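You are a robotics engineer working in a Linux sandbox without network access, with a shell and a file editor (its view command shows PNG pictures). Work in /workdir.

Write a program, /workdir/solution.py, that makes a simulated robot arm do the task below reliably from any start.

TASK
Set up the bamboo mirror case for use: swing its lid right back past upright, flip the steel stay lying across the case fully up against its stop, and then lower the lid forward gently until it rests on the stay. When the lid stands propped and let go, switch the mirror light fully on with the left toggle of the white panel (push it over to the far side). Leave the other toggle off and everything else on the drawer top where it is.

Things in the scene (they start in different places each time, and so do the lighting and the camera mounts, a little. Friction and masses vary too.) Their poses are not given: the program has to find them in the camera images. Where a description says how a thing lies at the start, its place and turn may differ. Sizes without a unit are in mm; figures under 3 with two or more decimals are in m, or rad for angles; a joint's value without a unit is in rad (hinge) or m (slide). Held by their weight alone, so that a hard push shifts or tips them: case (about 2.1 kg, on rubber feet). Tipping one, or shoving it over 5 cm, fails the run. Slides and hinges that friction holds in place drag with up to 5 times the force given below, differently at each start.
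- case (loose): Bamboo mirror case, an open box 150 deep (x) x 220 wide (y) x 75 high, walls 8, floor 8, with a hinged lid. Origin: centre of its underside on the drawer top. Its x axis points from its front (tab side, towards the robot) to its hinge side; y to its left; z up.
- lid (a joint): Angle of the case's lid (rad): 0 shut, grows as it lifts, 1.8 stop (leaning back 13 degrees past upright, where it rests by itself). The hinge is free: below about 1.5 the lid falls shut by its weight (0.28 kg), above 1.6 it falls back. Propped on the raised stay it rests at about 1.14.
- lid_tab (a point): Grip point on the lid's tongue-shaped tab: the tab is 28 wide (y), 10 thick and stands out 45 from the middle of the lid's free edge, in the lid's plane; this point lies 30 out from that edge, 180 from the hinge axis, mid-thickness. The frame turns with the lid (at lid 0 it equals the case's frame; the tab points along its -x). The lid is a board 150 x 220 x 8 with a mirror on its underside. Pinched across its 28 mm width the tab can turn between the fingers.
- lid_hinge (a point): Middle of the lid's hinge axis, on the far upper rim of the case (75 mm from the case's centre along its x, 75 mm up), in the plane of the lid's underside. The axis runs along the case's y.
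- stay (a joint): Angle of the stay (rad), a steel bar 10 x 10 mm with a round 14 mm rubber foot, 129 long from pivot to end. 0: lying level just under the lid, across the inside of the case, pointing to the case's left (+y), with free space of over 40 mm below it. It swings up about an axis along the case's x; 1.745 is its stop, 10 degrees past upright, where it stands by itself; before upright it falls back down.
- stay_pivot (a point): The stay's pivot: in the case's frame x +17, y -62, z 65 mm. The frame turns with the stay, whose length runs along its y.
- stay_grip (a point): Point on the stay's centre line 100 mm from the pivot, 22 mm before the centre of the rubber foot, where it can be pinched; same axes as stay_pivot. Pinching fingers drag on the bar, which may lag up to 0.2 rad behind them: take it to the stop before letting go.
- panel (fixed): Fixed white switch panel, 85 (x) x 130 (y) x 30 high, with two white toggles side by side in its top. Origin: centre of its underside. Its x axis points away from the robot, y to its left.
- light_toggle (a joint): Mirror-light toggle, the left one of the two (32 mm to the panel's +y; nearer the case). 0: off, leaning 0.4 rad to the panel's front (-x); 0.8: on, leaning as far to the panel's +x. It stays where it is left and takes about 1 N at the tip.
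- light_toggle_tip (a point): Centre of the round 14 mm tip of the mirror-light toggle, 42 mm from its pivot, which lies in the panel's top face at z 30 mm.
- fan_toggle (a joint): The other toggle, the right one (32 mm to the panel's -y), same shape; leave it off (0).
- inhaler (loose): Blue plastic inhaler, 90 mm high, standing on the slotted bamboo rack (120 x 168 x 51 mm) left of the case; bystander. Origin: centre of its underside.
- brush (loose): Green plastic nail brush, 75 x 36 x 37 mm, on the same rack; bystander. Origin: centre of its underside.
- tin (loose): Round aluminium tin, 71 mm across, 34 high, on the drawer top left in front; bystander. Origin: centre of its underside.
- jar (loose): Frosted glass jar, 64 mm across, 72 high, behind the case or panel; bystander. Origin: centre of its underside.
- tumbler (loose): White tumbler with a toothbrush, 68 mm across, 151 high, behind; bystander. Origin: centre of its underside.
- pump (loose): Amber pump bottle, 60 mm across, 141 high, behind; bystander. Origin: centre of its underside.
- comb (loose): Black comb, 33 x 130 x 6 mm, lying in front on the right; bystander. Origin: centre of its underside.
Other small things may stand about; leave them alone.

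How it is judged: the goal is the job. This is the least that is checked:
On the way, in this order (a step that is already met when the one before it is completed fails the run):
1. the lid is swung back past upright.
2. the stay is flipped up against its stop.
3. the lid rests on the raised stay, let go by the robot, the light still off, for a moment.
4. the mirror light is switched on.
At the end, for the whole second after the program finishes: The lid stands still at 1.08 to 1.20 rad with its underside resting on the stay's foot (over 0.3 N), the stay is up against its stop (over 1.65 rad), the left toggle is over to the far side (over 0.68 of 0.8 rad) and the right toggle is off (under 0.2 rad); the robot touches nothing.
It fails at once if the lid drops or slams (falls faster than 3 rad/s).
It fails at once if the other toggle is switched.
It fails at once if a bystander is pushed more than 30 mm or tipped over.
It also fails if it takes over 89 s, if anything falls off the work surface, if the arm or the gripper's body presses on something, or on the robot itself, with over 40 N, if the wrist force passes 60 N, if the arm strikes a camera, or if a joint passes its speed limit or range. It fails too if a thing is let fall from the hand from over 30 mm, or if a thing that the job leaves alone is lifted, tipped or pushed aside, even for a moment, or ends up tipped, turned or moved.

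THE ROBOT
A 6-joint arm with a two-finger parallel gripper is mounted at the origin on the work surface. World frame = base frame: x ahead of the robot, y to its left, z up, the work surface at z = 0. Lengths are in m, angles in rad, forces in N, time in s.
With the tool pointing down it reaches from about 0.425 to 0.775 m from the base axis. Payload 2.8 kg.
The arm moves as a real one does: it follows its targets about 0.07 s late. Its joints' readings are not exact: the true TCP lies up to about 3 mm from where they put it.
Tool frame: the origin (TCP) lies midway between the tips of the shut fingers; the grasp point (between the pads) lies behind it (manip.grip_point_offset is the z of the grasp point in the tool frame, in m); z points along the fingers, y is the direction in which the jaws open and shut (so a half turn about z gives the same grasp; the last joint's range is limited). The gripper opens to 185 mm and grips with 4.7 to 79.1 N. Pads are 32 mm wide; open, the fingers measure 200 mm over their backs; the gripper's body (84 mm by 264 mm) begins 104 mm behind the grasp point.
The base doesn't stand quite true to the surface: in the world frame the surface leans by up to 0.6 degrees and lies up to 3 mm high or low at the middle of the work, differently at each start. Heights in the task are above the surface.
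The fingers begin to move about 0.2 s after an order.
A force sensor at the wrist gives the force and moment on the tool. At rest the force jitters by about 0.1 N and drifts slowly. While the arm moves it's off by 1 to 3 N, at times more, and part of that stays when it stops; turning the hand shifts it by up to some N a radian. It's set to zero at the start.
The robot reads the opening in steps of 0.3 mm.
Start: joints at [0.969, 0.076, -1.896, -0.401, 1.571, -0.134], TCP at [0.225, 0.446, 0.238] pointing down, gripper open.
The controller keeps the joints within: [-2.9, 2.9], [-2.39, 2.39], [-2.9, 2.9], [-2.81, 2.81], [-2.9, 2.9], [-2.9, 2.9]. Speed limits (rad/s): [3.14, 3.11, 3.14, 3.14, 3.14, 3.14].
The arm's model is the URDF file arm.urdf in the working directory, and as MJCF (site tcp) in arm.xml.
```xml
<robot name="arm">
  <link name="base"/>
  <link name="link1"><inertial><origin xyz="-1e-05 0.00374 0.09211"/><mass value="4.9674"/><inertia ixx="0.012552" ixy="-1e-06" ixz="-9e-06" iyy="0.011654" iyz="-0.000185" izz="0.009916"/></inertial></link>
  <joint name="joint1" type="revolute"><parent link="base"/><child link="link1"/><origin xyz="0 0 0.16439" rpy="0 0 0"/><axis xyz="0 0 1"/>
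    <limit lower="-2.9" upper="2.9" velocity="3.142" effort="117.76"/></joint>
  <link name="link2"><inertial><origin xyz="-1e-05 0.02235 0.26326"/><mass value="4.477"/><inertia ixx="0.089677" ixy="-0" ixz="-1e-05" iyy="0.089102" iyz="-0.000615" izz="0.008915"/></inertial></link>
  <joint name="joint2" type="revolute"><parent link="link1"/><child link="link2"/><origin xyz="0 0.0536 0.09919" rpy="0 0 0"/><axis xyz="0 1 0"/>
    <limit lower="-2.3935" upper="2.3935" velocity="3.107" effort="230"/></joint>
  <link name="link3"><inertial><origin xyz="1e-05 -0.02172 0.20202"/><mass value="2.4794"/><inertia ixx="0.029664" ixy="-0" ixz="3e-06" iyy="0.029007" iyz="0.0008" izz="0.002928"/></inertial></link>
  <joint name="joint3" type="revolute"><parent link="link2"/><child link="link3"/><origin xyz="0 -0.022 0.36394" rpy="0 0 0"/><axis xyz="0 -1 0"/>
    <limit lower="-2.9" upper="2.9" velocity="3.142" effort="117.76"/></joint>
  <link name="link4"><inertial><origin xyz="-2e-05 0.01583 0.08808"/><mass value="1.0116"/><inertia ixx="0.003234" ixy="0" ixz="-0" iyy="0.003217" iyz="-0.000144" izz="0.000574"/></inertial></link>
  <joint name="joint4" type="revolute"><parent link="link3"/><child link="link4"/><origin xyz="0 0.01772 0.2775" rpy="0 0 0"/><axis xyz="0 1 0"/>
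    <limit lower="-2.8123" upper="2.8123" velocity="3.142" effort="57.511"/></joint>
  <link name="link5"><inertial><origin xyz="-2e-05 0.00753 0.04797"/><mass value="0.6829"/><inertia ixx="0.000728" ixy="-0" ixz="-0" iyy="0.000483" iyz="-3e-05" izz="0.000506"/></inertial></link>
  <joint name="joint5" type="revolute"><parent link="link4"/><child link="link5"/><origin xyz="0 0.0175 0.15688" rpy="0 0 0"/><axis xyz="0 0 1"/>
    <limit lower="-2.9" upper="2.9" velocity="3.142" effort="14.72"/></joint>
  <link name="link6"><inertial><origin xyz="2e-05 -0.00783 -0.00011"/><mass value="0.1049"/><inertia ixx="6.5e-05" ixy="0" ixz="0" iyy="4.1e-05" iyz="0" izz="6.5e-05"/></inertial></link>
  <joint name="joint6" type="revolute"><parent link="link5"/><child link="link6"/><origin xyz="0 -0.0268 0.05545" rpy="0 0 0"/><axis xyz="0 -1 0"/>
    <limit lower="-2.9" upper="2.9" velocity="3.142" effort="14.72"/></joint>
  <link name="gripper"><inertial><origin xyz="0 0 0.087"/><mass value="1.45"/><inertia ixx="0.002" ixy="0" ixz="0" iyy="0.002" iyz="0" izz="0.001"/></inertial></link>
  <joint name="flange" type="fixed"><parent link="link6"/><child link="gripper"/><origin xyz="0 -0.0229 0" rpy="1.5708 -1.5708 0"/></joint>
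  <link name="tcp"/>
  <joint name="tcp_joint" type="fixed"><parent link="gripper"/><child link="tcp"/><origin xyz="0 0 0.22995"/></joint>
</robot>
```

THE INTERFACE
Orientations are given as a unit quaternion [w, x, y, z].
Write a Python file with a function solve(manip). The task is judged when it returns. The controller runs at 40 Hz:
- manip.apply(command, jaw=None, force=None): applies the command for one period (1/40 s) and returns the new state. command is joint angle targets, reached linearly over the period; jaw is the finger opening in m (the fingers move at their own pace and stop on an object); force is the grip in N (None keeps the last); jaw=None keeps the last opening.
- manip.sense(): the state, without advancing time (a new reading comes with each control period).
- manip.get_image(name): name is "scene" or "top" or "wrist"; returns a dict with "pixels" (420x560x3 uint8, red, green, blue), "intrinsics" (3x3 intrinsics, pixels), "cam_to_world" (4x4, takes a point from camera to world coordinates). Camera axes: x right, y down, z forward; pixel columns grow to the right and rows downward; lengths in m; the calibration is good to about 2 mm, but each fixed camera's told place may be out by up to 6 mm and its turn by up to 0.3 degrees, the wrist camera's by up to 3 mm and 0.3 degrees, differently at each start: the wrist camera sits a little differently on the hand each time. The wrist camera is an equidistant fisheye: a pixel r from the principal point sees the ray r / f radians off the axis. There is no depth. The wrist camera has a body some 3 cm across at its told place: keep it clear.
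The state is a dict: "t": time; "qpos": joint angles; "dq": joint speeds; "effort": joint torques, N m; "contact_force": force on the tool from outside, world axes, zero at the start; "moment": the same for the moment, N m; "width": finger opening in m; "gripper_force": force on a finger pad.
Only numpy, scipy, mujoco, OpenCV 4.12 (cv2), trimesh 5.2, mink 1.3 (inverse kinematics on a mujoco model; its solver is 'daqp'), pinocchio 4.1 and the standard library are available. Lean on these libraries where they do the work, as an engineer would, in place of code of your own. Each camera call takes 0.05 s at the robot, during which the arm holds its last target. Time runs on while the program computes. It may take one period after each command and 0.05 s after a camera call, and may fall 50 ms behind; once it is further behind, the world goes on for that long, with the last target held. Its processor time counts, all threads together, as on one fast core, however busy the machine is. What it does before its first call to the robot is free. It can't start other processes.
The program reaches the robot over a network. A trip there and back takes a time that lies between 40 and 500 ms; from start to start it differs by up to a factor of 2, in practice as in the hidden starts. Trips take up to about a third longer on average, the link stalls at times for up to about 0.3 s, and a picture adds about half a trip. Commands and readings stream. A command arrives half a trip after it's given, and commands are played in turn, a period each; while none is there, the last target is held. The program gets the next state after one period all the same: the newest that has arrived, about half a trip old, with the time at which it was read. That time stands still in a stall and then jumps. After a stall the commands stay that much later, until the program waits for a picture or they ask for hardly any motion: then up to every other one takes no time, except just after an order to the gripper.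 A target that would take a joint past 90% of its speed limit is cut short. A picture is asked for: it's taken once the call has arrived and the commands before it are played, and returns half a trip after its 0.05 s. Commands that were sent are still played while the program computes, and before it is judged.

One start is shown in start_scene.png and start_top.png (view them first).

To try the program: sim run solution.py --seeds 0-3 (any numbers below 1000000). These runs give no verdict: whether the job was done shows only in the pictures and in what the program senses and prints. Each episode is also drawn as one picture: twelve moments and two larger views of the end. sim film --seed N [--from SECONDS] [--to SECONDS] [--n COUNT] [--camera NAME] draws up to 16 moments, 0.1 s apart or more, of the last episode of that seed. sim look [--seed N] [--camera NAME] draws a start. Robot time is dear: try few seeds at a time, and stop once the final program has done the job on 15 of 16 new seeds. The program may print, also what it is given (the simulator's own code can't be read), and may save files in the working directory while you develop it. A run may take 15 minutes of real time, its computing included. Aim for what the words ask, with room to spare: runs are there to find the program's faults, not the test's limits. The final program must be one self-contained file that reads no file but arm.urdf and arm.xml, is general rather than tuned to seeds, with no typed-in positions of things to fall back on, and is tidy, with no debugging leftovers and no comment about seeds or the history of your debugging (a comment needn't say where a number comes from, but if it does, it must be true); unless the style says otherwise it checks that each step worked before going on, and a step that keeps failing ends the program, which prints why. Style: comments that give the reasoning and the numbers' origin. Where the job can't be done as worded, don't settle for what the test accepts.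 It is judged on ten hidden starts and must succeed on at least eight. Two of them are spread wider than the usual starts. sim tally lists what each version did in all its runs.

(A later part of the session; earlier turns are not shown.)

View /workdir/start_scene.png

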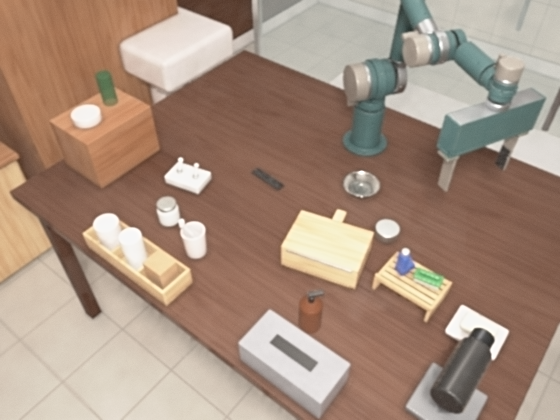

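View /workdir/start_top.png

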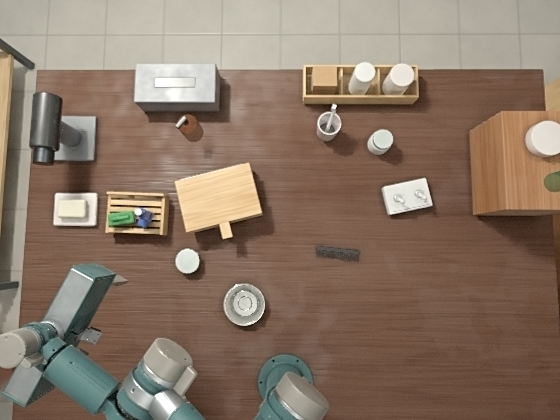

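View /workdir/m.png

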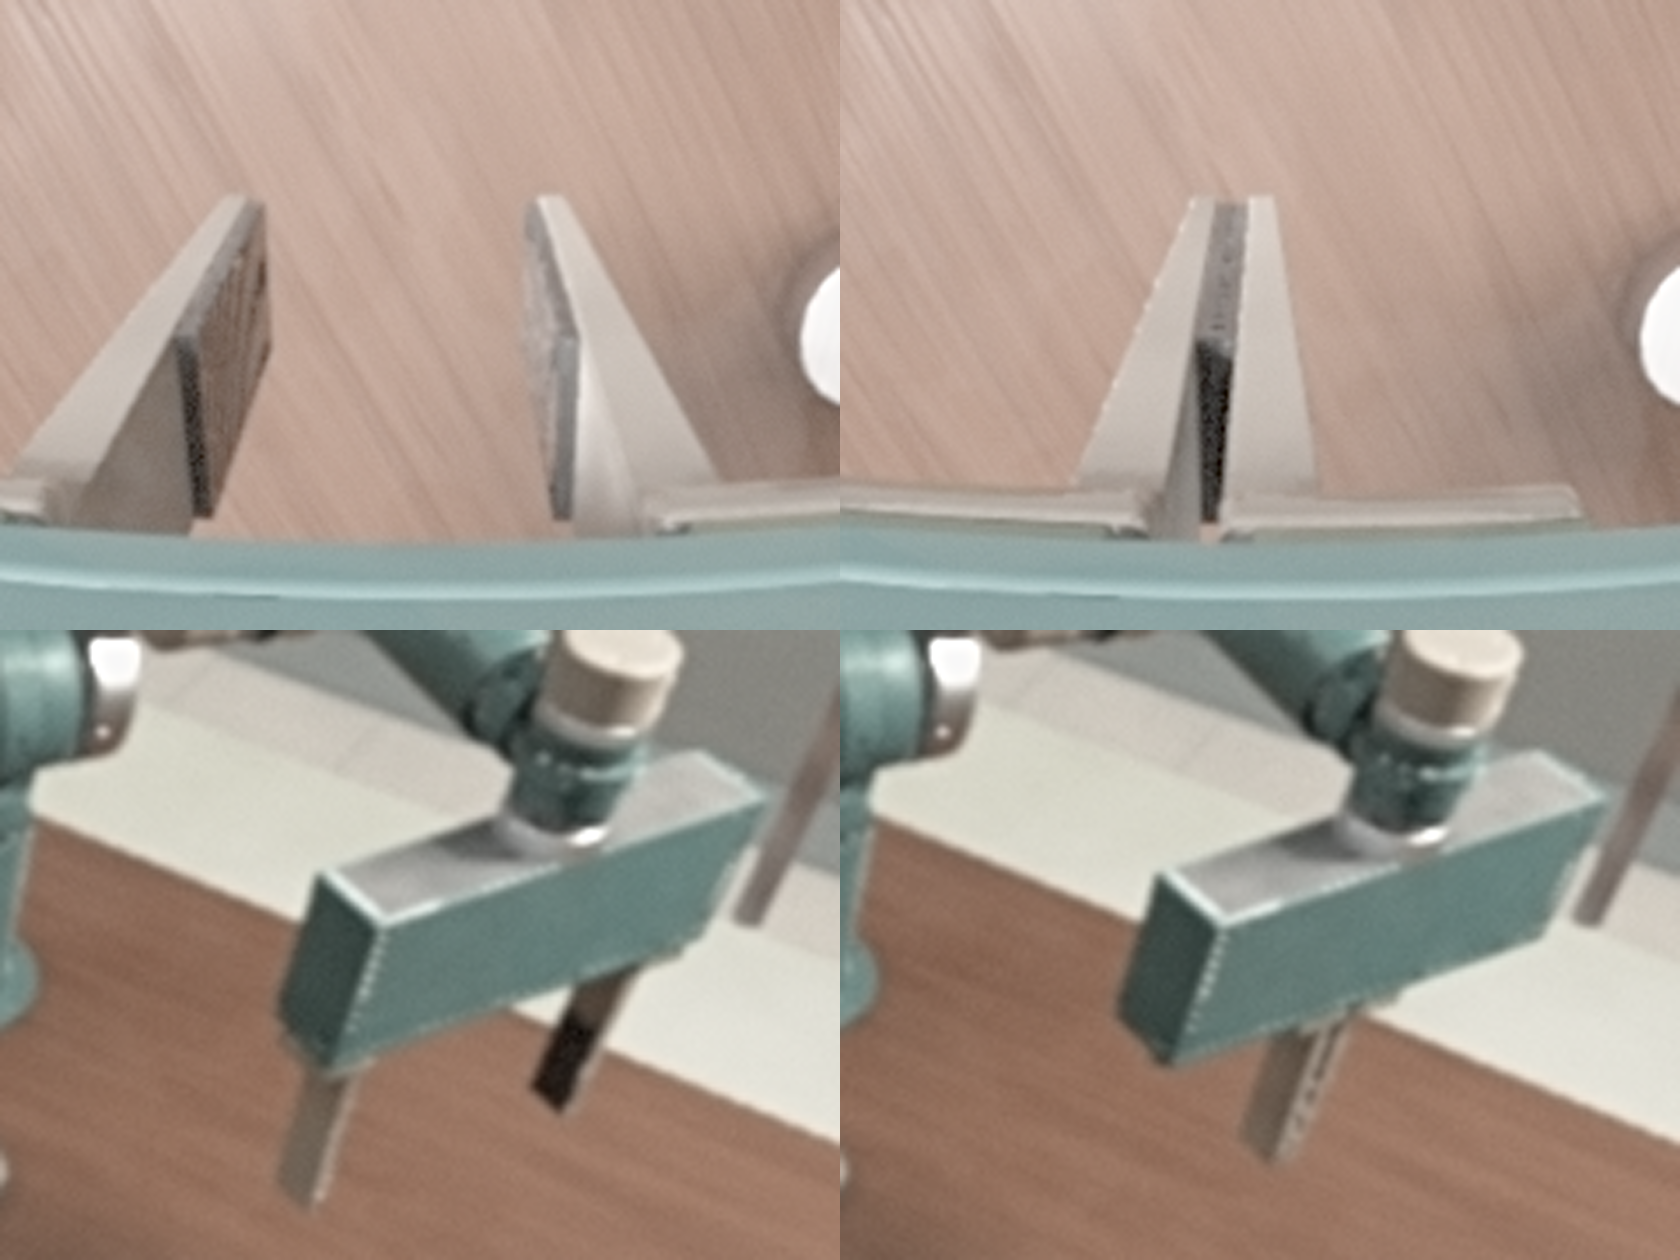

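```bash
cd /workdir; for s in $(seq 7 30); do sim look --seed $s --camera top >/dev/null; done; python3 -c "
import cv2,numpy as np
I=[cv2.imread(f'pics/look_{i}.png')[60:340,70:500].copy() for i in range(8,32)]
for k,i in enumerate(I): cv2.putText(i,str(k+7),(380,270),0,.8,(0,255,255),2)
cv2.imwrite('m.png',np.vstack([np.hstack(I[i:i+4]) for i in range(0,24,4)]))"
```

View /workdir/m.png

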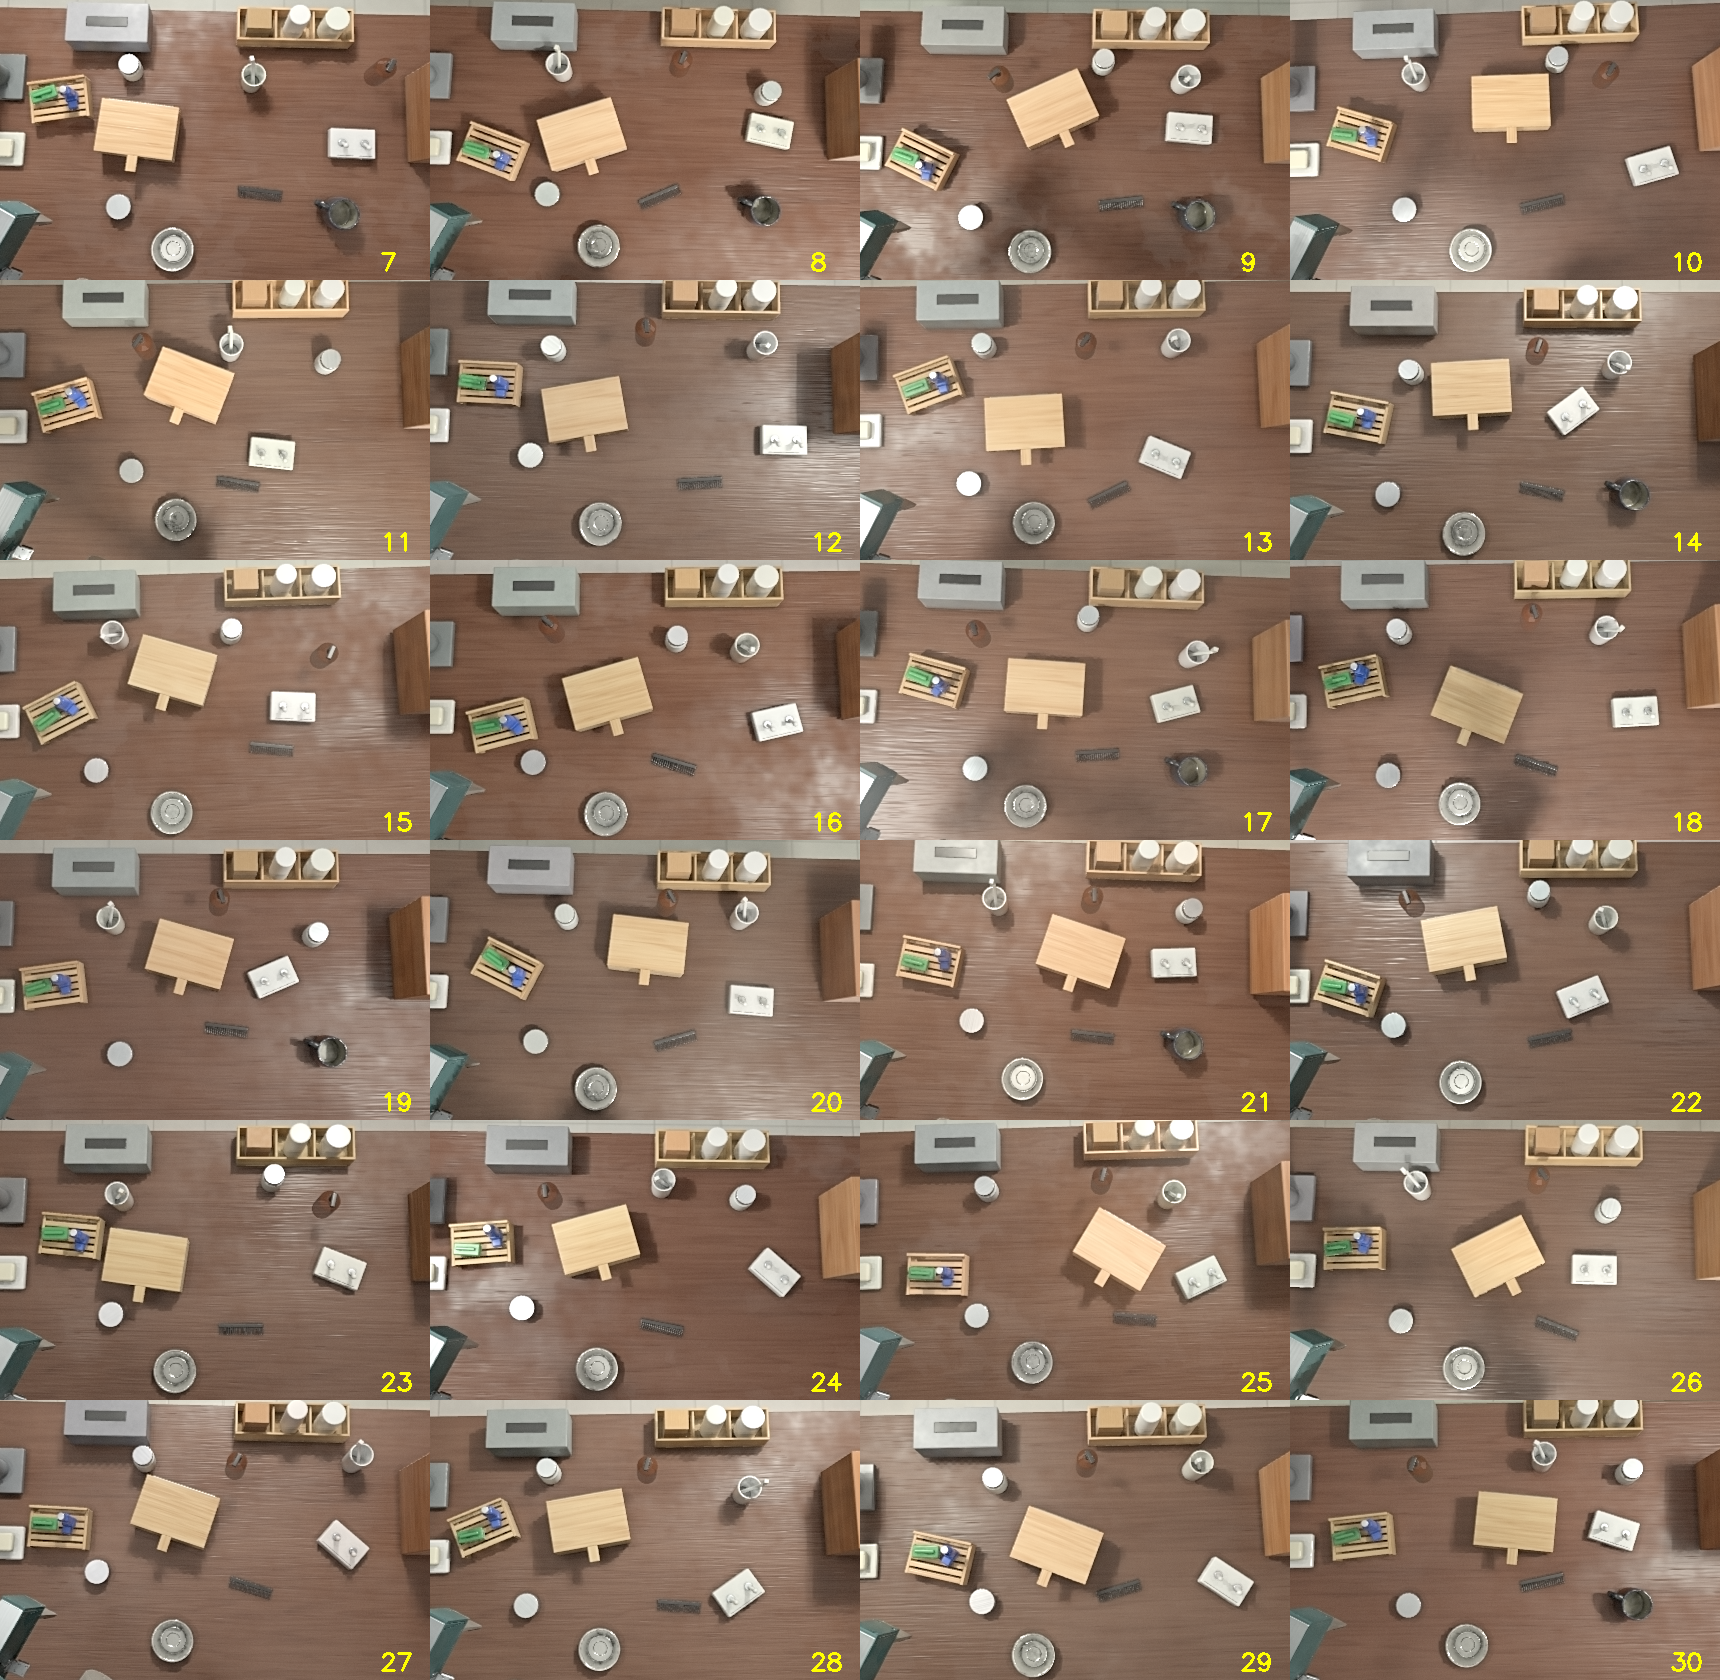

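```bash
cd /workdir; cat > dev/p1.py <<'E'
"""Prop the mirror case's lid on its stay, then switch the mirror light on.

The top camera finds the case and the panel roughly and the wrist camera measures them.
Lid and stay are then carried round their hinges in a light pinch, and every swing ends
in a slow creep until the wrist sensor feels the stop. Each step is checked by eye.

Lengths are in m, angles in rad, forces in N. A pose is a 4x4 matrix; "case" and "panel"
are the poses of those things in the world.
"""
import cv2
import mink
import mujoco
import numpy as np
from scipy.interpolate import CubicSpline
from scipy.ndimage import gaussian_filter1d, map_coordinates
from scipy.optimize import least_squares
from scipy.spatial.transform import Rotation

# ---- Geometry, from the task description ----
CASE_SIZE = np.array([0.150, 0.220, 0.083])     # shut: 75 mm box and 8 mm lid
HINGE = np.array([0.075, 0.0, 0.075])
TAB_WIDTH, TAB_LENGTH = 0.028, 0.045
LID_BACK, LID_PROPPED = 1.8, 1.14
STAY_PIVOT = np.array([0.017, -0.062, 0.065])
STAY_UP = 1.745
FOOT_REACH, FOOT_WIDTH = 0.122, 0.014           # pivot to the foot's centre; its diameter
PANEL_SIZE = np.array([0.085, 0.130, 0.030])
LIGHT_PIVOT = np.array([0.0, 0.032, 0.030])
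FAN_PIVOT = np.array([0.0, -0.032, 0.030])
TOGGLE_REACH, TOGGLE_TIP_RADIUS, TOGGLE_ON = 0.042, 0.007, 0.8
PERIOD = 1 / 40
JAW_OPEN = 0.185
FINGER_THICKNESS = 0.0075                       # (200 over the backs - 185 opening) / 2
# Gripper body in the tool frame: 84 x 264 mm, from 104 + 11.5 mm behind the tips to the flange.
BODY_LOW, BODY_HIGH = np.array([-0.042, -0.132, -0.230]), np.array([0.042, 0.132, -0.1155])

# ---- Choices ----
# The tab is held 32 mm out from the lid's edge, 15 mm behind the fingertips. The pad's
# corner then sweeps hypot(16, 15) = 22 mm round that point and misses the edge by 10 mm.
TAB_REACH, PINCH_DEPTH = 0.182, 0.015
# The lid weighs 1.2 N at the tab, so nearly the weakest grip holds it, and a path error
# makes the pads slip before they drag the 21 N case about.
GRIP = 5.5
TRAVEL_HEIGHT = 0.32    # fingertips: 55 mm over the open lid's tab, the tallest thing passed
CREEP_SPEED = 0.003     # overruns a contact by under 2 mm on a 0.5 s round trip
TOUCH = 2.5             # change of force that counts as meeting a stop
OVERLOAD = 30.0         # half the wrist limit; nothing in this job needs as much


class Failed(Exception):
    """A step did not work; the message says why."""


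# ---------------------------------------------------------------- geometry

def turn(axis, angle):
    return Rotation.from_euler(axis, angle).as_matrix()


def pose(position=(0, 0, 0), rotation=np.eye(3)):
    result = np.eye(4)
    result[:3, :3], result[:3, 3] = rotation, position
    return result


def transform(frame, points):
    return np.asarray(points) @ frame[:3, :3].T + frame[:3, 3]


def unit(vectors):
    return vectors / np.linalg.norm(vectors, axis=-1, keepdims=True)


def yaw_of(frame):
    return np.arctan2(frame[1, 0], frame[0, 0])


DOWN = np.diag([1.0, -1.0, -1.0])   # fingers down, jaws along y, wrist camera on the +x side


def pinching(point, rotation):
    """Tool pose that has the point between the pads."""
    return pose(point, rotation) @ pose([0, 0, PINCH_DEPTH])


def backed_off(tool, distance):
    return tool @ pose([0, 0, -distance])


def at_height(tool, height):
    return pose([tool[0, 3], tool[1, 3], height], tool[:3, :3])


def lid_frame(angle):
    """In the case's frame: origin on the hinge, the lid along -x, its underside at z = 0."""
    return pose(HINGE, turn("y", angle))


def foot_centre(angle):
    return STAY_PIVOT + FOOT_REACH * np.array([0, np.cos(angle), np.sin(angle)])


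def toggle_tip(pivot, angle):
    lean = angle - TOGGLE_ON / 2
    return pivot + TOGGLE_REACH * np.array([np.sin(lean), 0, np.cos(lean)])


def tool_at_tab(case, angle):
    """Tool pose that holds the tab across its width at this lid angle.

    The tab turns between the pads. The open lid's tab is high and far, at the limit for a
    hand pointing straight down, so the wrist trails by up to 0.3 rad as the lid rises.
    """
    point = transform(lid_frame(angle), [-TAB_REACH, 0, 0.004])
    return case @ pinching(point, turn("y", -0.3 * angle / LID_BACK) @ DOWN)


def tool_at_foot(case, angle):
    """Tool pose that holds the stay's round foot, a ball joint between the pads.

    The jaws must lie across the bar, so the long gripper body points at the open lid and,
    held upright, would hit it. The jaw axis is therefore rolled about the bar: 0.45 rad
    clears the lid by about 20 mm, while the 10 mm bar (13.4 mm across at that roll) is
    still thinner than the foot. The roll is eased as the body rises over the lid.
    """
    roll = 0.45 - 0.3 * (angle / STAY_UP) ** 2
    jaws = turn("x", angle) @ [np.cos(roll), 0, np.sin(roll)]
    fingers = unit(jaws * jaws[2] - [0, 0, 1])      # as near straight down as the jaws allow
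    rotation = np.column_stack([np.cross(jaws, fingers), jaws, fingers])
    return case @ pinching(foot_centre(angle), rotation)


def lid_clearance(tool, case, lid_angle):
    """Least distance from the gripper's body to the lid and its tab."""
    board = np.mgrid[-CASE_SIZE[0]:0:16j, -CASE_SIZE[1] / 2:CASE_SIZE[1] / 2:23j, 0:0:1j]
    tab = np.mgrid[-CASE_SIZE[0] - TAB_LENGTH:-CASE_SIZE[0]:5j, -TAB_WIDTH / 2:TAB_WIDTH / 2:3j, 0:0:1j]
    points = np.hstack([board.reshape(3, -1), tab.reshape(3, -1)]).T
    points = transform(np.linalg.inv(tool) @ case @ lid_frame(lid_angle), points)
    return np.linalg.norm(points - np.clip(points, BODY_LOW, BODY_HIGH), axis=1).min()


# ---------------------------------------------------------------- the arm

class Kinematics:
    def __init__(self):
        model = mujoco.MjModel.from_xml_path("arm.xml")
        self.limits = model.jnt_range[:, 1] - 0.05      # the ranges are symmetric
        self.configuration = mink.Configuration(model)
        self.task = mink.FrameTask("tcp", "site", position_cost=1.0, orientation_cost=0.3)

    def forward(self, joints):
        self.configuration.update(np.asarray(joints))
        return self.configuration.get_transform_frame_to_world("tcp", "site").as_matrix()

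    def inverse(self, tool, near):
        """Joints for the tool pose. Steps are kept short so as to stay on the branch of near."""
        self.configuration.update(np.asarray(near))
        self.task.set_target(mink.SE3.from_matrix(tool))
        for _ in range(60):
            step = mink.solve_ik(self.configuration, [self.task], 1.0, "daqp", damping=1e-6, limits=[])
            size = np.abs(step).max()
            self.configuration.integrate_inplace(step, 0.3 / max(size, 0.3))
            if size < 1e-3:
                break
        joints = self.configuration.q
        if np.linalg.norm(self.task.compute_error(self.configuration)) > 1e-3 or any(abs(joints) > self.limits):
            raise Failed(f"the arm cannot reach {tool[:3, 3].round(3)}")
        return joints


class Arm:
    """Streams smooth joint paths. The link is too slow for a force loop, so force is used
    only to end slow moves and to correct the hand while it stands still."""

    def __init__(self, manip):
        self.kinematics = Kinematics()
        self.manip = manip
        self.state = manip.sense()
        self.target = np.array(self.state["qpos"])

    @property
    def tool(self):
        return self.kinematics.forward(self.target)

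    @property
    def force(self):
        return np.array(self.state["contact_force"])

    def send(self, joints, **gripper):
        self.target = joints
        self.state = self.manip.apply(joints, **gripper)

    def wait(self, condition, lasting, timeout=3.0):
        """Hold still until the condition has lasted so long on the robot's own clock, which
        stops in a stall, so that stale readings cannot satisfy it. False on timeout."""
        since = None
        for _ in range(int(timeout / PERIOD)):
            self.send(self.target)
            if not condition():
                since = None
            elif since is None:
                since = self.state["t"]
            elif self.state["t"] - since >= lasting:
                return True
        return False

    def settle(self):
        """Wait for the readings to catch up with the commands."""
        self.wait(lambda: np.abs(self.state["qpos"] - self.target).max() < 0.003
                  and np.abs(self.state["dq"]).max() < 0.015, lasting=0.12, timeout=1.5)

    def order_jaw(self, width):
        self.send(self.target, jaw=width, force=GRIP)

    def await_jaw(self, width):
        if not self.wait(lambda: abs(self.state["width"] - width) < 0.002, lasting=0.0):
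            raise Failed(f"the fingers did not go to {width * 1000:.0f} mm")

    def plan(self, tools):
        path = [self.target]
        for tool in tools:
            path.append(self.kinematics.inverse(tool, path[-1]))
        return np.array(path)

    def play(self, path, duration):
        """Run through evenly spaced joint waypoints, starting and ending at rest."""
        # The cosine profile peaks at pi / 2 times the mean speed; 1.6 rad/s is half the limit.
        travel = np.abs(np.diff(path, axis=0)).max() * (len(path) - 1)
        duration = max(duration, travel * np.pi / 2 / 1.6)
        spline = CubicSpline(np.linspace(0, 1, len(path)), path)
        # A move that starts overloaded must still be able to back out.
        allowed = max(OVERLOAD, np.linalg.norm(self.force) + 5)
        for phase in np.linspace(0, np.pi, int(duration / PERIOD) + 2)[1:]:
            self.send(spline((1 - np.cos(phase)) / 2))
            if np.linalg.norm(self.force) > allowed:
                raise Failed(f"the hand met {np.linalg.norm(self.force):.0f} N of resistance")

    def move(self, goal, speed=0.25):
        """Straight line to a tool pose, at this mean speed or less."""
        start = self.tool
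        shift = goal[:3, 3] - start[:3, 3]
        twist = Rotation.from_matrix(goal[:3, :3] @ start[:3, :3].T)
        tools = [pose(start[:3, 3] + share * shift, (twist ** share).as_matrix() @ start[:3, :3])
                 for share in np.linspace(0, 1, 9)[1:]]
        distance = np.linalg.norm(shift)
        # The root term keeps the peak acceleration of short moves at about 1.2 m/s^2.
        self.play(self.plan(tools), max(distance / speed, 2 * np.sqrt(distance), 0.25))

    def travel(self, goal):
        """Go to a tool pose over the top of everything."""
        for tool in (self.tool, goal):
            if tool[2, 3] < TRAVEL_HEIGHT - 0.005:
                self.move(at_height(tool, TRAVEL_HEIGHT))
        self.move(goal)

    def swing(self, tool_at, start, end, duration):
        """Follow tool_at(angle) from the present angle to another."""
        self.play(self.plan([tool_at(a) for a in np.linspace(start, end, 17)[1:]]), duration)

    def creep(self, goal, touch=TOUCH):
        """Inch towards a pose a few mm away; True if something resisted on the way.

        The news of a contact is a round trip old, so the hand goes back to where it was felt.
        """
        self.settle()
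        start, end = self.plan([goal])
        shift = goal[:3, 3] - self.tool[:3, 3]
        rest_force, droop = self.force, start - self.state["qpos"]
        steps = int(np.linalg.norm(shift) / CREEP_SPEED / PERIOD) + 1
        for step in range(1, steps + int(0.8 / PERIOD)):    # 0.8 s more for the last readings
            self.send(start + (end - start) * min(step / steps, 1))
            if (rest_force - self.force) @ unit(shift) > touch:
                self.play(np.array([self.target, self.state["qpos"] + droop]), 0.2)
                return True
        return False

    def pinch(self, width, name):
        """Close on a thing of known width; returns the sideways shift that centred the hand.

        Tab and stay cannot yield along the jaws. Off centre, one finger stops the jaws early
        by twice the error, and the wrist force tells which finger it is.
        """
        self.settle()
        rest_force, opening, start = self.force, self.state["width"], self.tool
        self.order_jaw(0.0)
        self.wait(lambda: self.state["width"] < opening - 0.002, lasting=0.35)
        for _ in range(3):
            excess = self.state["width"] - width
            push = (self.force - rest_force) @ start[:3, 1]
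            if abs(push) < TOUCH or excess < -0.002:
                break
            self.move(self.tool @ pose([0, np.sign(push) * max(excess / 2, 0.0003), 0]))
            self.wait(lambda: True, lasting=0.8)    # too small a move for settle() to notice
        if abs(self.state["width"] - width) > 0.003:
            raise Failed(f"missed the {name}: the fingers stopped at {self.state['width'] * 1000:.1f} mm")
        return pose(self.tool[:3, 3] - start[:3, 3])


# ---------------------------------------------------------------- vision

class View:
    """A picture with its camera. mount corrects the camera's told pose."""

    def __init__(self, shot, fisheye, mount=np.eye(4)):
        self.pixels = np.asarray(shot["pixels"], np.float32)
        self.intrinsics = np.asarray(shot["intrinsics"])
        self.camera = np.asarray(shot["cam_to_world"]) @ mount
        self.fisheye = fisheye

    def project(self, points, mount=np.eye(4)):
        local = transform(np.linalg.inv(self.camera @ mount), points)
        across, ahead = local[..., :2], local[..., 2:]
        if self.fisheye:
            radius = np.linalg.norm(across, axis=-1, keepdims=True) + 1e-12
            flat = across / radius * np.arctan2(radius, ahead)
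        else:
            flat = across / ahead
        return flat * np.diag(self.intrinsics)[:2] + self.intrinsics[:2, 2]

    def colours(self, places):
        rows_columns = [places[..., 1], places[..., 0]]
        return np.stack([map_coordinates(self.pixels[..., c], rows_columns, order=1, mode="nearest")
                         for c in range(3)], axis=-1)


def yellowness(colours):
    """High on bamboo; low on the red-brown top, on glare and on white things."""
    return colours[..., 1] - colours[..., 2]


def whiteness(colours):
    return 2 * colours.min(axis=-1) - colours.max(axis=-1)


def search(view, size, tint, name, allowed=None):
    """Rough pose of a box: the rectangle of its top's size that is most tinted against all four sides.

    The picture is laid flat at the height of the top, over all that the arm can reach ahead.
    Both boxes face the robot, which settles the half turn that a rectangle leaves open.
    """
    cell, rim = 0.004, 0.012
    grid = np.moveaxis(np.mgrid[0.2:0.9:cell, -0.7:0.7:cell, 0:1], 0, -1)[:, :, 0] + [0, 0, size[2]]
    flat = tint(view.colours(view.project(grid))).astype(np.float32)
    permitted = True if allowed is None else allowed(grid)
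    reach = int((np.hypot(*size[:2]) / 2 + rim) / cell) + 1
    offsets = np.moveaxis(np.mgrid[-reach:reach + 1, -reach:reach + 1], 0, -1) * cell

    def mean_over(mask):
        return cv2.filter2D(flat, -1, (mask / mask.sum()).astype(np.float32))

    best, found = -np.inf, None
    for yaw in np.arange(-1.2, 1.21, 0.06):
        local = offsets @ turn("z", yaw)[:2, :2]
        beyond = np.abs(local) - size[:2] / 2
        sides = [mean_over((sign * local[..., axis] > size[axis] / 2) & (beyond[..., axis] < rim)
                           & (beyond[..., 1 - axis] < 0)) for axis in (0, 1) for sign in (-1, 1)]
        # The worst side counts only by half: a neighbour of the same colour may stand there.
        score = mean_over(beyond.max(axis=-1) < 0) - (np.max(sides, axis=0) + np.mean(sides, axis=0)) / 2
        score = np.where(permitted, score, -np.inf)
        if score.max() > best:
            best = score.max()
            x, y, _ = grid.reshape(-1, 3)[score.argmax()]
            found = pose([x, y, 0], turn("z", yaw))
    if best < 8:    # grey levels
        raise Failed(f"the {name} is not to be seen from above")
    return found


def top_outline(size):
    """Points along the rim of a box's top, clear of the corners, and their outward normals."""
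    points, normals = [], []
    for normal in np.array([[1, 0, 0], [-1, 0, 0], [0, 1, 0], [0, -1, 0]]):
        for share in np.linspace(-0.82, 0.82, 24):
            points.append((normal + share * np.cross([0, 0, 1], normal) + [0, 0, 2]) * size / 2)
            normals.append(normal)
    return np.array(points), np.array(normals, float)


def find_edges(view, points, outside, span):
    """For each point, the pixel within span where the picture darkens fastest towards outside."""
    places = view.project(points)
    outward = unit(view.project(outside) - places)
    steps = np.arange(-span, span + 0.1, 0.25)
    green = view.colours(places[:, None] + steps[:, None] * outward[:, None])[..., 1]
    slope = gaussian_filter1d(green, 3, axis=1, order=1, mode="nearest")
    return places + steps[slope.argmin(axis=1), None] * outward, outward


def measure(views, rough, size, name):
    """Fit a light box's top rim to wrist pictures taken from above it.

    Returns its pose and a correction to the camera's mount; pictures with the hand turned
    different ways tell the two apart.
    """
    points, normals = top_outline(size)
    # Expected spread of each unknown (shift, then turn; box, then mount): about half the
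    # tolerances in the task, and wide for the box's place and yaw.
    spread = np.array([0.05, 0.05, 0.003, 0.005, 0.005, 0.3] + [0.0015] * 3 + [0.0025] * 3)

    def unpack(scaled):
        box, mount = (pose(v[:3], Rotation.from_rotvec(v[3:]).as_matrix())
                      for v in (scaled * spread).reshape(2, 6))
        return rough @ box, mount

    def misfit(scaled, edges):
        box, mount = unpack(scaled)
        return np.concatenate([((view.project(transform(box, points), mount) - places) * outward).sum(axis=1)
                               for view, (places, outward) in zip(views, edges)])

    scaled = np.zeros(12)
    for span in (24, 8, 4):     # pixels; the first covers the top camera's error
        box, mount = unpack(scaled)
        edges = []
        for view in views:
            seen = view.camera @ np.linalg.inv(view.camera @ mount) @ box    # as the told camera has it
            edges.append(find_edges(view, transform(seen, points), transform(seen, points + 0.001 * normals), span))
        scaled = least_squares(lambda s: np.concatenate([np.arcsinh(misfit(s, edges) * 12 / span) * span / 12, s]),
                               scaled, max_nfev=15).x
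    agreeing = np.mean(np.abs(misfit(scaled, edges)) < 1.0)
    if agreeing < 0.6:
        raise Failed(f"only {agreeing:.0%} of the {name}'s outline fits the wrist pictures")
    print("fit", name, agreeing, (scaled*spread*1000).round(1)) #DBG
    return unpack(scaled)

E
cat > dev/off.py <<'E'
import sys,pickle,time,itertools; sys.path.insert(0,'dev')
from p1 import *
np.set_printoptions(precision=3,suppress=True,linewidth=150)
for a in np.linspace(0,1.78,12):
    t=tool_at_foot(np.eye(4),a); print(round(a,2),round(lid_clearance(t,np.eye(4),1.8),3), transform(t,[0,-.132,-.1155]))
t=tool_at_foot(np.eye(4),0)
print([round(lid_clearance(backed_off(t,d),np.eye(4),1.8),3) for d in (0,.03,.06,.1,.15)],[round(lid_clearance(at_height(t,d),np.eye(4),1.8),3) for d in (.06,.1,.15,.2)])
o=pickle.load(open('dev/probe.pkl','rb'))['top']
ims=[]
for i in list(range(1,7))+list(range(8,32)):
    im=cv2.imread(f'pics/look_{i}.png'); v=View(dict(o,pixels=im[...,::-1]),False)
    t0=time.process_time()
    c=search(v,CASE_SIZE,yellowness,'case'); p=search(v,PANEL_SIZE,whiteness,'panel',lambda g:g[...,1]<c[1,3])
    print(i,c[:2,3],round(yaw_of(c),2),p[:2,3],round(yaw_of(p),2),round(time.process_time()-t0,2))
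    for T,s in((c,CASE_SIZE),(p,PANEL_SIZE)):
        for u in v.project(transform(T,top_outline(s)[0])): cv2.circle(im,tuple(u.round().astype(int)),0,(255,0,0),1)
    ims.append(im[90:290,130:470])
cv2.imwrite('m.png',np.vstack([np.hstack(ims[i:i+5]) for i in range(0,30,5)]))
K=Kinematics(); q0=np.array([0,0.076,-1.896,-.401,1.571,0])
for x,y,w in itertools.product((.47,.52,.7),(-.1,.25),(-.65,.65)):
    c=pose([x,y,0],turn('z',w))
    for f,e in((tool_at_tab,1.82),(tool_at_foot,1.78)):
        try:
            Q=[q0]
            for a in np.linspace(0,e,10): Q.append(K.inverse(f(c,a),Q[-1]))
            Q=np.array(Q[1:]); print(x,y,w,f.__name__,Q.min(0),Q.max(0))
        except Failed as ex: print(x,y,w,f.__name__,a,ex)
E
python3 dev/off.py
```

View /workdir/m.png

```text
0.0 0.015 [-0.146  0.06   0.098]
0.16 0.017 [-0.145  0.071  0.119]
0.32 0.023 [-0.143  0.078  0.142]
0.49 0.021 [-0.139  0.079  0.167]
0.65 0.015 [-0.135  0.075  0.192]
0.81 0.019 [-0.13   0.065  0.216]
0.97 0.022 [-0.126  0.051  0.238]
1.13 0.025 [-0.121  0.032  0.257]
1.29 0.025 [-0.117  0.009  0.272]
1.46 0.029 [-0.114 -0.016  0.283]
1.62 0.037 [-0.112 -0.043  0.289]
1.78 0.048 [-0.111 -0.07   0.289]
[np.float64(0.015), np.float64(0.034), np.float64(0.052), np.float64(0.08), np.float64(0.124)] [np.float64(0.017), np.float64(0.026), np.float64(0.054), np.float64(0.099)]
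1 [0.612 0.092] 0.3 [ 0.424 -0.228] 0.12 1.41
2 [0.644 0.076] -0.18 [ 0.544 -0.404] -0.66 1.44
3 [ 0.596 -0.036] 0.24 [ 0.46 -0.3 ] -0.3 1.43
4 [0.496 0.04 ] -0.36 [ 0.512 -0.256] -0.48 1.45
5 [0.452 0.232] -0.18 [ 0.58 -0.34] 0.12 1.5
6 [0.6   0.016] -0.48 [ 0.628 -0.228] 0.36 1.47
8 [0.556 0.208] -0.12 [ 0.528 -0.412] 0.0 1.48
9 [0.54  0.168] 0.3 [ 0.564 -0.38 ] -0.24 1.48
10 [0.62  0.052] 0.42 [ 0.572 -0.348] -0.12 1.42
11 [ 0.636 -0.028] 0.06 [ 0.464 -0.44 ] 0.3 1.41
12 [0.628 0.064] -0.36 [ 0.436 -0.18 ] -0.12 1.41
13 [0.556 0.16 ] 0.18 [ 0.48 -0.42] 0.0 1.43
14 [0.52  0.132] 0.06 [ 0.428 -0.272] -0.36 1.43
15 [0.62  0.084] 0.06 [ 0.568 -0.212] 0.66 1.47
16 [0.612 0.108] -0.3 [ 0.52 -0.24] 0.0 1.48
17 [0.544 0.096] 0.3 [ 0.476 -0.4  ] 0.24 1.43
18 [0.564 0.076] -0.06 [ 0.528 -0.304] 0.24 1.46
19 [0.512 0.068] -0.36 [ 0.504 -0.392] 0.0 1.46
20 [0.604 0.064] -0.24 [ 0.544 -0.184] 0.42 1.46
21 [ 0.628 -0.016] -0.12 [ 0.476 -0.324] -0.06 1.45
22 [ 0.612 -0.024] -0.3 [ 0.592 -0.304] 0.0 1.46
23 [0.64  0.108] 0.24 [ 0.488 -0.24 ] 0.42 1.52
24 [0.528 0.184] -0.12 [ 0.516 -0.38 ] -0.36 1.48
25 [0.584 0.128] 0.3 [ 0.504 -0.388] -0.78 1.48
26 [ 0.56  -0.132] -0.54 [ 0.488 -0.38 ] 0.48 1.48
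27 [0.54  0.008] 0.48 [ 0.508 -0.276] 0.0 1.48
28 [0.608 0.104] -0.3 [ 0.528 -0.388] -0.72 1.44
29 [0.58  0.152] 0.18 [ 0.388 -0.284] 0.66 1.47
30 [0.516 0.04 ] -0.36 [ 0.42  -0.452] -0.6 1.47
31 [ 0.58 -0.04] -0.06 [ 0.568 -0.336] -0.3 1.49
0.47 -0.1 -0.65 tool_at_tab [-0.375 -0.052 -2.616 -1.328  1.49   0.263] [-0.261  0.283 -1.974 -0.812  1.571  0.389]
0.47 -0.1 -0.65 tool_at_foot [-0.543  0.105 -2.453 -2.171  1.321 -1.329] [-0.128  0.89  -2.129 -0.635  1.578 -0.879]
0.47 -0.1 0.65 tool_at_tab [-0.575 -0.022 -2.507 -1.264  1.571 -1.225] [-0.274  0.327 -1.982 -0.636  1.812 -0.902]
0.47 -0.1 0.65 tool_at_foot [-0.484  0.186 -2.728 -2.141  1.548 -2.664] [-0.379  0.79  -1.833 -0.576  1.976 -2.297]
0.47 0.25 -0.65 tool_at_tab [ 0.294  0.159 -2.235 -1.109  1.326  0.922] [ 0.559  0.445 -1.84  -0.613  1.571  1.209]
0.47 0.25 -0.65 tool_at_foot [ 0.218  0.09  -2.158 -1.381  1.149 -0.568] [ 0.575  0.751 -1.956 -0.662  1.595 -0.159]
0.47 0.25 0.65 tool_at_tab [ 0.288  0.069 -2.478 -1.247  1.571 -0.362] [ 0.385  0.398 -1.777 -0.799  1.649 -0.253]
0.47 0.25 0.65 tool_at_foot [ 0.228  0.302 -2.44  -2.225  1.556 -1.858] [ 0.46   0.921 -1.785 -0.543  1.664 -1.518]
0.52 -0.1 -0.65 tool_at_tab [-0.342  0.084 -2.447 -1.229  1.48   0.294] [-0.23   0.381 -1.801 -0.793  1.571  0.419]
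0.52 -0.1 -0.65 tool_at_foot [-0.493  0.221 -2.274 -1.967  1.317 -1.279] [-0.114  0.868 -1.982 -0.605  1.579 -0.857]
0.52 -0.1 0.65 tool_at_tab [-0.515  0.108 -2.348 -1.173  1.571 -1.165] [-0.25   0.395 -1.815 -0.635  1.807 -0.877]
0.52 -0.1 0.65 tool_at_foot [-0.428  0.295 -2.544 -1.936  1.549 -2.604] [-0.344  0.746 -1.65  -0.507  1.964 -2.258]
0.52 0.25 -0.65 tool_at_tab [ 0.27   0.266 -2.091 -1.029  1.331  0.897] [ 0.509  0.509 -1.671 -0.588  1.571  1.159]
0.52 0.25 -0.65 tool_at_foot [ 0.196  0.208 -2.01  -1.303  1.154 -0.59 ] [ 0.529  0.81  -1.801 -0.632  1.595 -0.2  ]
0.52 0.25 0.65 tool_at_tab [ 0.257  0.183 -2.321 -1.157  1.571 -0.393] [ 0.355  0.501 -1.602 -0.76   1.658 -0.282]
0.52 0.25 0.65 tool_at_foot [ 0.21   0.402 -2.289 -2.047  1.562 -1.876] [ 0.414  0.897 -1.602 -0.474  1.683 -1.557]
0.7 -0.1 -0.65 tool_at_tab [-0.261  0.509 -1.786 -0.861  1.457  0.373] [-0.163  0.834 -0.97  -0.515  1.571  0.487]
0.7 -0.1 -0.65 tool_at_foot [-0.368  0.64  -1.559 -1.39   1.307 -1.154] [-0.083  1.012 -1.292 -0.347  1.582 -0.804]
0.7 -0.1 0.65 tool_at_tab [-0.373  0.537 -1.7   -0.814  1.571 -1.023] [-0.189  0.787 -1.006 -0.414  1.795 -0.816]
0.7 -0.1 0.65 tool_at_foot [-0.301  0.671 -1.875 -1.432  1.55  -2.471] [-0.254  0.953 -0.695 -0.057  1.933 -2.167]
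0.7 0.25 -0.65 tool_at_tab [ 0.207  0.667 -1.458 -0.682  1.343  0.834] [ 0.382  0.887 -0.803 -0.308  1.571  1.032]
0.7 0.25 -0.65 tool_at_foot [ 0.145  0.628 -1.333 -0.916  1.174 -0.641] [ 0.409  1.098 -1.055 -0.356  1.594 -0.306]
0.7 0.25 0.65 tool_at_tab [ 0.185  0.573 -1.677 -0.801  1.571 -0.464] [ 0.275  0.982 -0.668 -0.363  1.68  -0.359]
0.7 0.25 0.65 tool_at_foot [ 0.163  0.775 -1.662 -1.508  1.561 -1.923] [ 0.301  0.996 -0.608 -0.003  1.728 -1.651]
```

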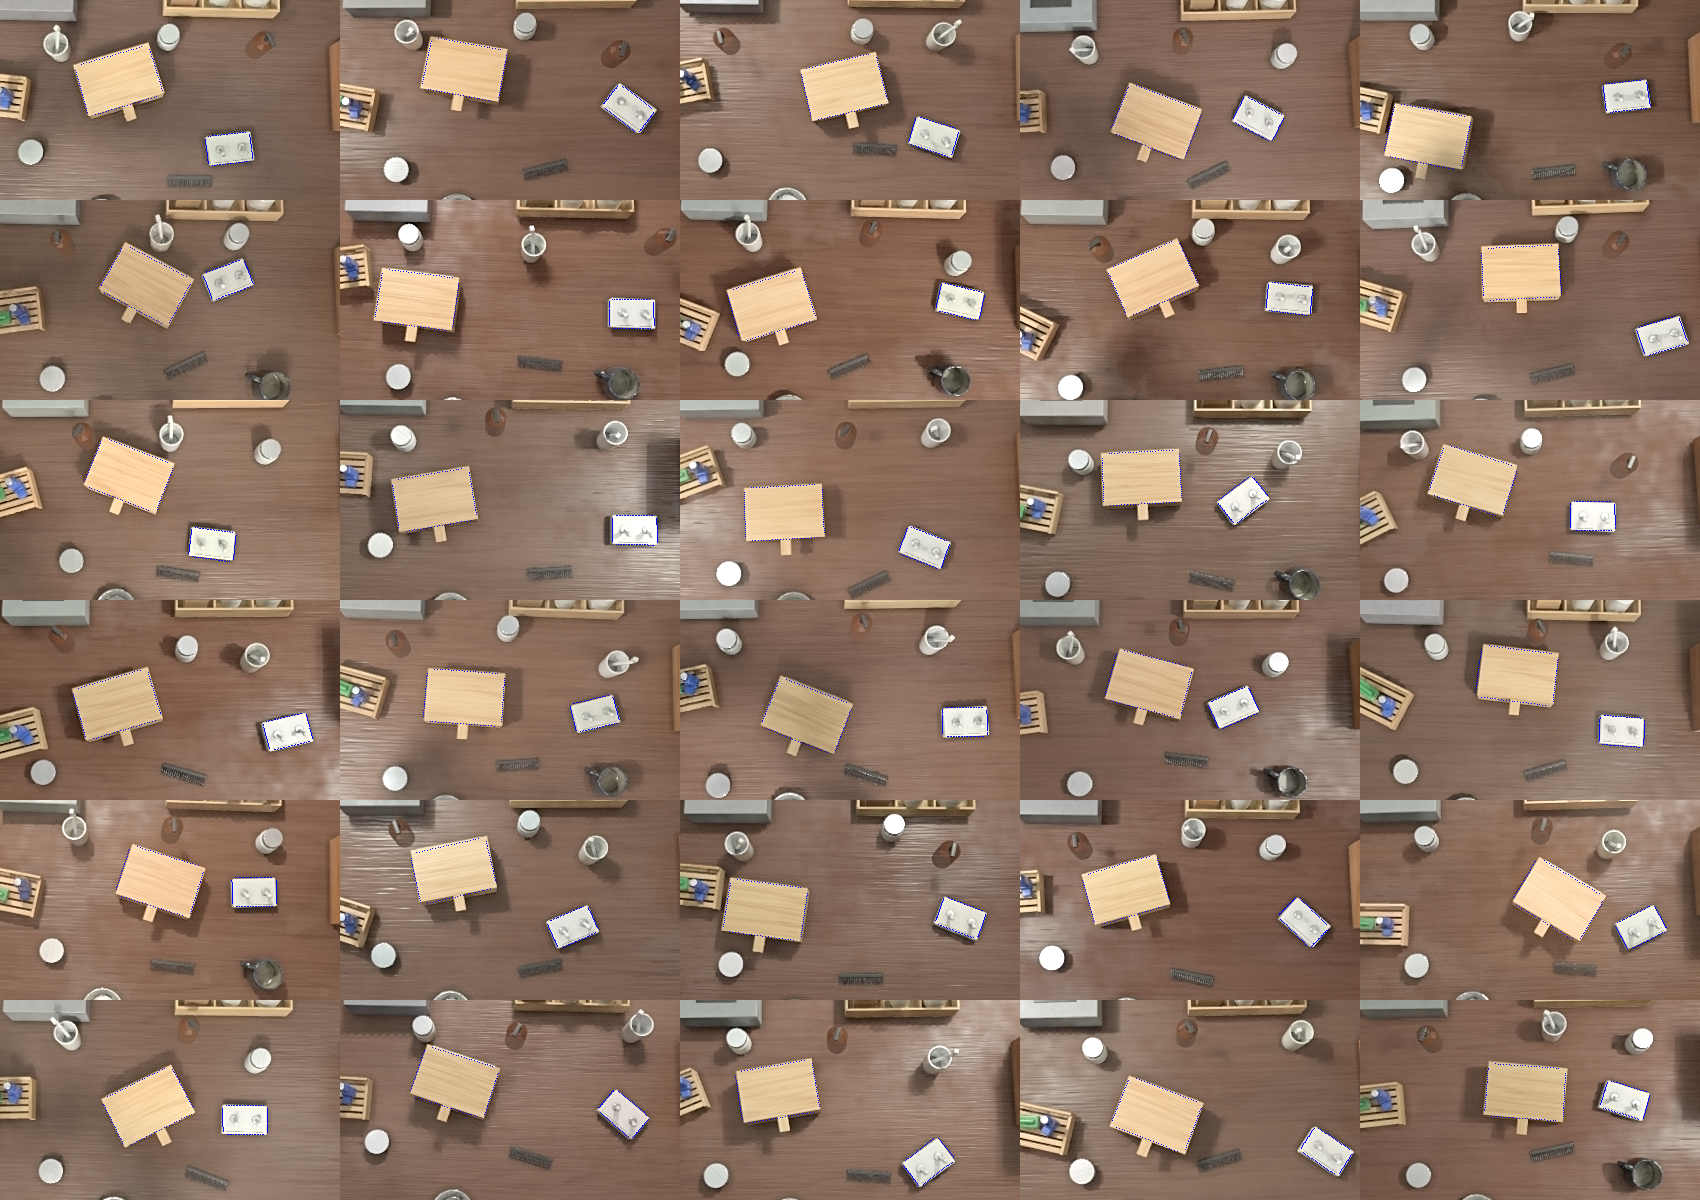

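```bash
cd /workdir; sed -i 's/roll = 0.45 - 0.3/roll = 0.48 - 0.3/; s/about the bar: 0.45 rad/about the bar: 0.48 rad/; s/(13.4 mm across/(13.5 mm across/' dev/p1.py
cat > dev/p2.py <<'E'

# ---------------------------------------------------------------- the job

class Job:
    def __init__(self, manip):
        self.manip = manip
        self.arm = Arm(manip)
        self.mount = np.eye(4)
        self.case = self.panel = None

    def look(self, camera):
        if camera == "wrist":
            self.arm.settle()
            return View(self.manip.get_image(camera), True, self.mount)
        return View(self.manip.get_image(camera), False)

    def survey(self, rough, size, name, turns, height):
        views = []
        for angle in turns:
            self.arm.move(rough @ pose(rotation=turn("z", angle)) @ pose([-0.06, 0, height], DOWN), speed=0.35)
            views.append(self.look("wrist"))
        box, mount = measure(views, rough, size, name)
        self.mount = self.mount @ mount
        return box

    def locate(self):
        top = self.look("top")
        case = search(top, CASE_SIZE, yellowness, "case")
        self.panel = search(top, PANEL_SIZE, whiteness, "panel", lambda grid: grid[..., 1] < case[1, 3])
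        self.case = self.survey(case, CASE_SIZE, "case", (1.4, -1.4), 0.2)

    def grasp(self, tool, width, name, run_in):
        arm = self.arm
        arm.order_jaw(width + 0.024)
        arm.travel(backed_off(tool, run_in))
        arm.await_jaw(width + 0.024)
        self.look("wrist")
        arm.move(tool, speed=0.08)
        return arm.pinch(width, name)

    def release(self, width):
        arm = self.arm
        arm.order_jaw(width + 0.024)
        arm.await_jaw(width + 0.024)
        arm.move(backed_off(arm.tool, 0.06), speed=0.1)
        arm.move(at_height(arm.tool, TRAVEL_HEIGHT))
        for c in ("wrist", "scene", "top"): self.look(c)

    def carry(self, tool_at, start, stop, reach, width, name, run_in):
        arm = self.arm
        self.case = self.grasp(tool_at(self.case, start), width, name, run_in) @ self.case
        slack = np.sign(stop - start) * 0.001 / reach
        arm.swing(lambda a: tool_at(self.case, a), start, stop - 5 * slack, 1 + 1.6 * abs(stop - start))
        print(name, "touch", arm.creep(tool_at(self.case, stop + 6 * slack)), arm.state["t"])
        print((np.linalg.inv(self.case)[:3,:3] @ (arm.tool[:3,3] - tool_at(self.case, stop)[:3,3])).round(4))
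        self.release(width)

    def switch(self):
        arm = self.arm
        arm.order_jaw(0.0)
        arm.travel(self.panel @ pose([-0.06, 0, TRAVEL_HEIGHT], DOWN))
        self.panel = self.survey(self.panel, PANEL_SIZE, "panel", (0,), 0.15)
        self.look("scene")


def solve(manip):
    job = Job(manip)
    job.locate()
    job.carry(tool_at_tab, 0, LID_BACK, TAB_REACH, TAB_WIDTH, "tab", 0.05)
    job.carry(tool_at_foot, 0, STAY_UP, FOOT_REACH, FOOT_WIDTH, "foot", 0.07)
    job.carry(tool_at_tab, LID_BACK, LID_PROPPED, TAB_REACH, TAB_WIDTH, "tab", 0.05)
    job.switch()
E
cat > dev/wrap.py <<'E'


_solve = solve
def solve(manip):
    import pickle
    class Rec:
        grip_point_offset = manip.grip_point_offset
        log, shots = [], []
        def sense(s): return manip.sense()
        def apply(s, q, **k):
            st = manip.apply(q, **k); s.log.append((np.array(q), k, st)); return st
        def get_image(s, n):
            im = manip.get_image(n); s.shots.append((n, manip.sense(), im)); return im
    r = Rec(); jobs = []
    init = Job.__init__
    def spy(self, m): jobs.append(self); init(self, m)
    Job.__init__ = spy
    try: _solve(r)
    finally:
        tag = '%06d' % (int(abs(r.shots[0][2]['cam_to_world'][0, 3]) * 1e8) % 1000000)
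        print('rec', tag, 'case', None if jobs[0].case is None else (jobs[0].case[:3,3].round(3), round(yaw_of(jobs[0].case),2)))
        pickle.dump(dict(log=r.log, shots=r.shots, case=jobs[0].case, panel=jobs[0].panel, mount=jobs[0].mount), open(f'/workdir/dev/rec_{tag}.pkl', 'wb'))
E
cat dev/p1.py dev/p2.py dev/wrap.py > dev/run.py; time sim run dev/run.py --seeds 0
```

```text
seed 0: stopped at 29.61 s: the program stopped with an error, or used up its computing time (29.61 s, 1.16 s of it while the program computed)
  peaks (forces smoothed over 0.04 s; joint_speed as a share of its limit): {'wrist_N': 7.92, 'joint_speed': 0.5}
  printed:
    Traceback (most recent call last):
      File "/workdir/dev/run.py", line 514, in solve
        try: _solve(r)
             ~~~~~~^^^
      File "/workdir/dev/run.py", line 494, in solve
        job.carry(tool_at_foot, 0, STAY_UP, FOOT_REACH, FOOT_WIDTH, "foot", 0.07)
        ~~~~~~~~~^^^^^^^^^^^^^^^^^^^^^^^^^^^^^^^^^^^^^^^^^^^^^^^^^^^^^^^^^^^^^^^^
      File "/workdir/dev/run.py", line 475, in carry
        self.case = self.grasp(tool_at(self.case, start), width, name, run_in) @ self.case
                    ~~~~~~~~~~^^^^^^^^^^^^^^^^^^^^^^^^^^^^^^^^^^^^^^^^^^^^^^^^
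      File "/workdir/dev/run.py", line 463, in grasp
        return arm.pinch(width, name)
               ~~~~~~~~~^^^^^^^^^^^^^
      File "/workdir/dev/run.py", line 295, in pinch
        raise Failed(f"missed the {name}: the fingers stopped at {self.state['width'] * 1000:.1f} mm")
    program.Failed: missed the foot: the fingers stopped at 17.6 mm
    fit case 1.0 [ 0.  -0.8  6.2  1.3 -0.8 11.1  0.3 -1.8  1.2  1.4  0.5  0.1]
    tab touch True 21.5083
    [ 0.0013  0.0001 -0.0004]
    rec 095641 case (array([0.496, 0.103, 0.006]), np.float64(-0.41))
seed 0 drawn, picture: /workdir/pics/film_2_0.png
1 run

real	0m34.309s
user	0m0.047s
sys	0m0.007s
```

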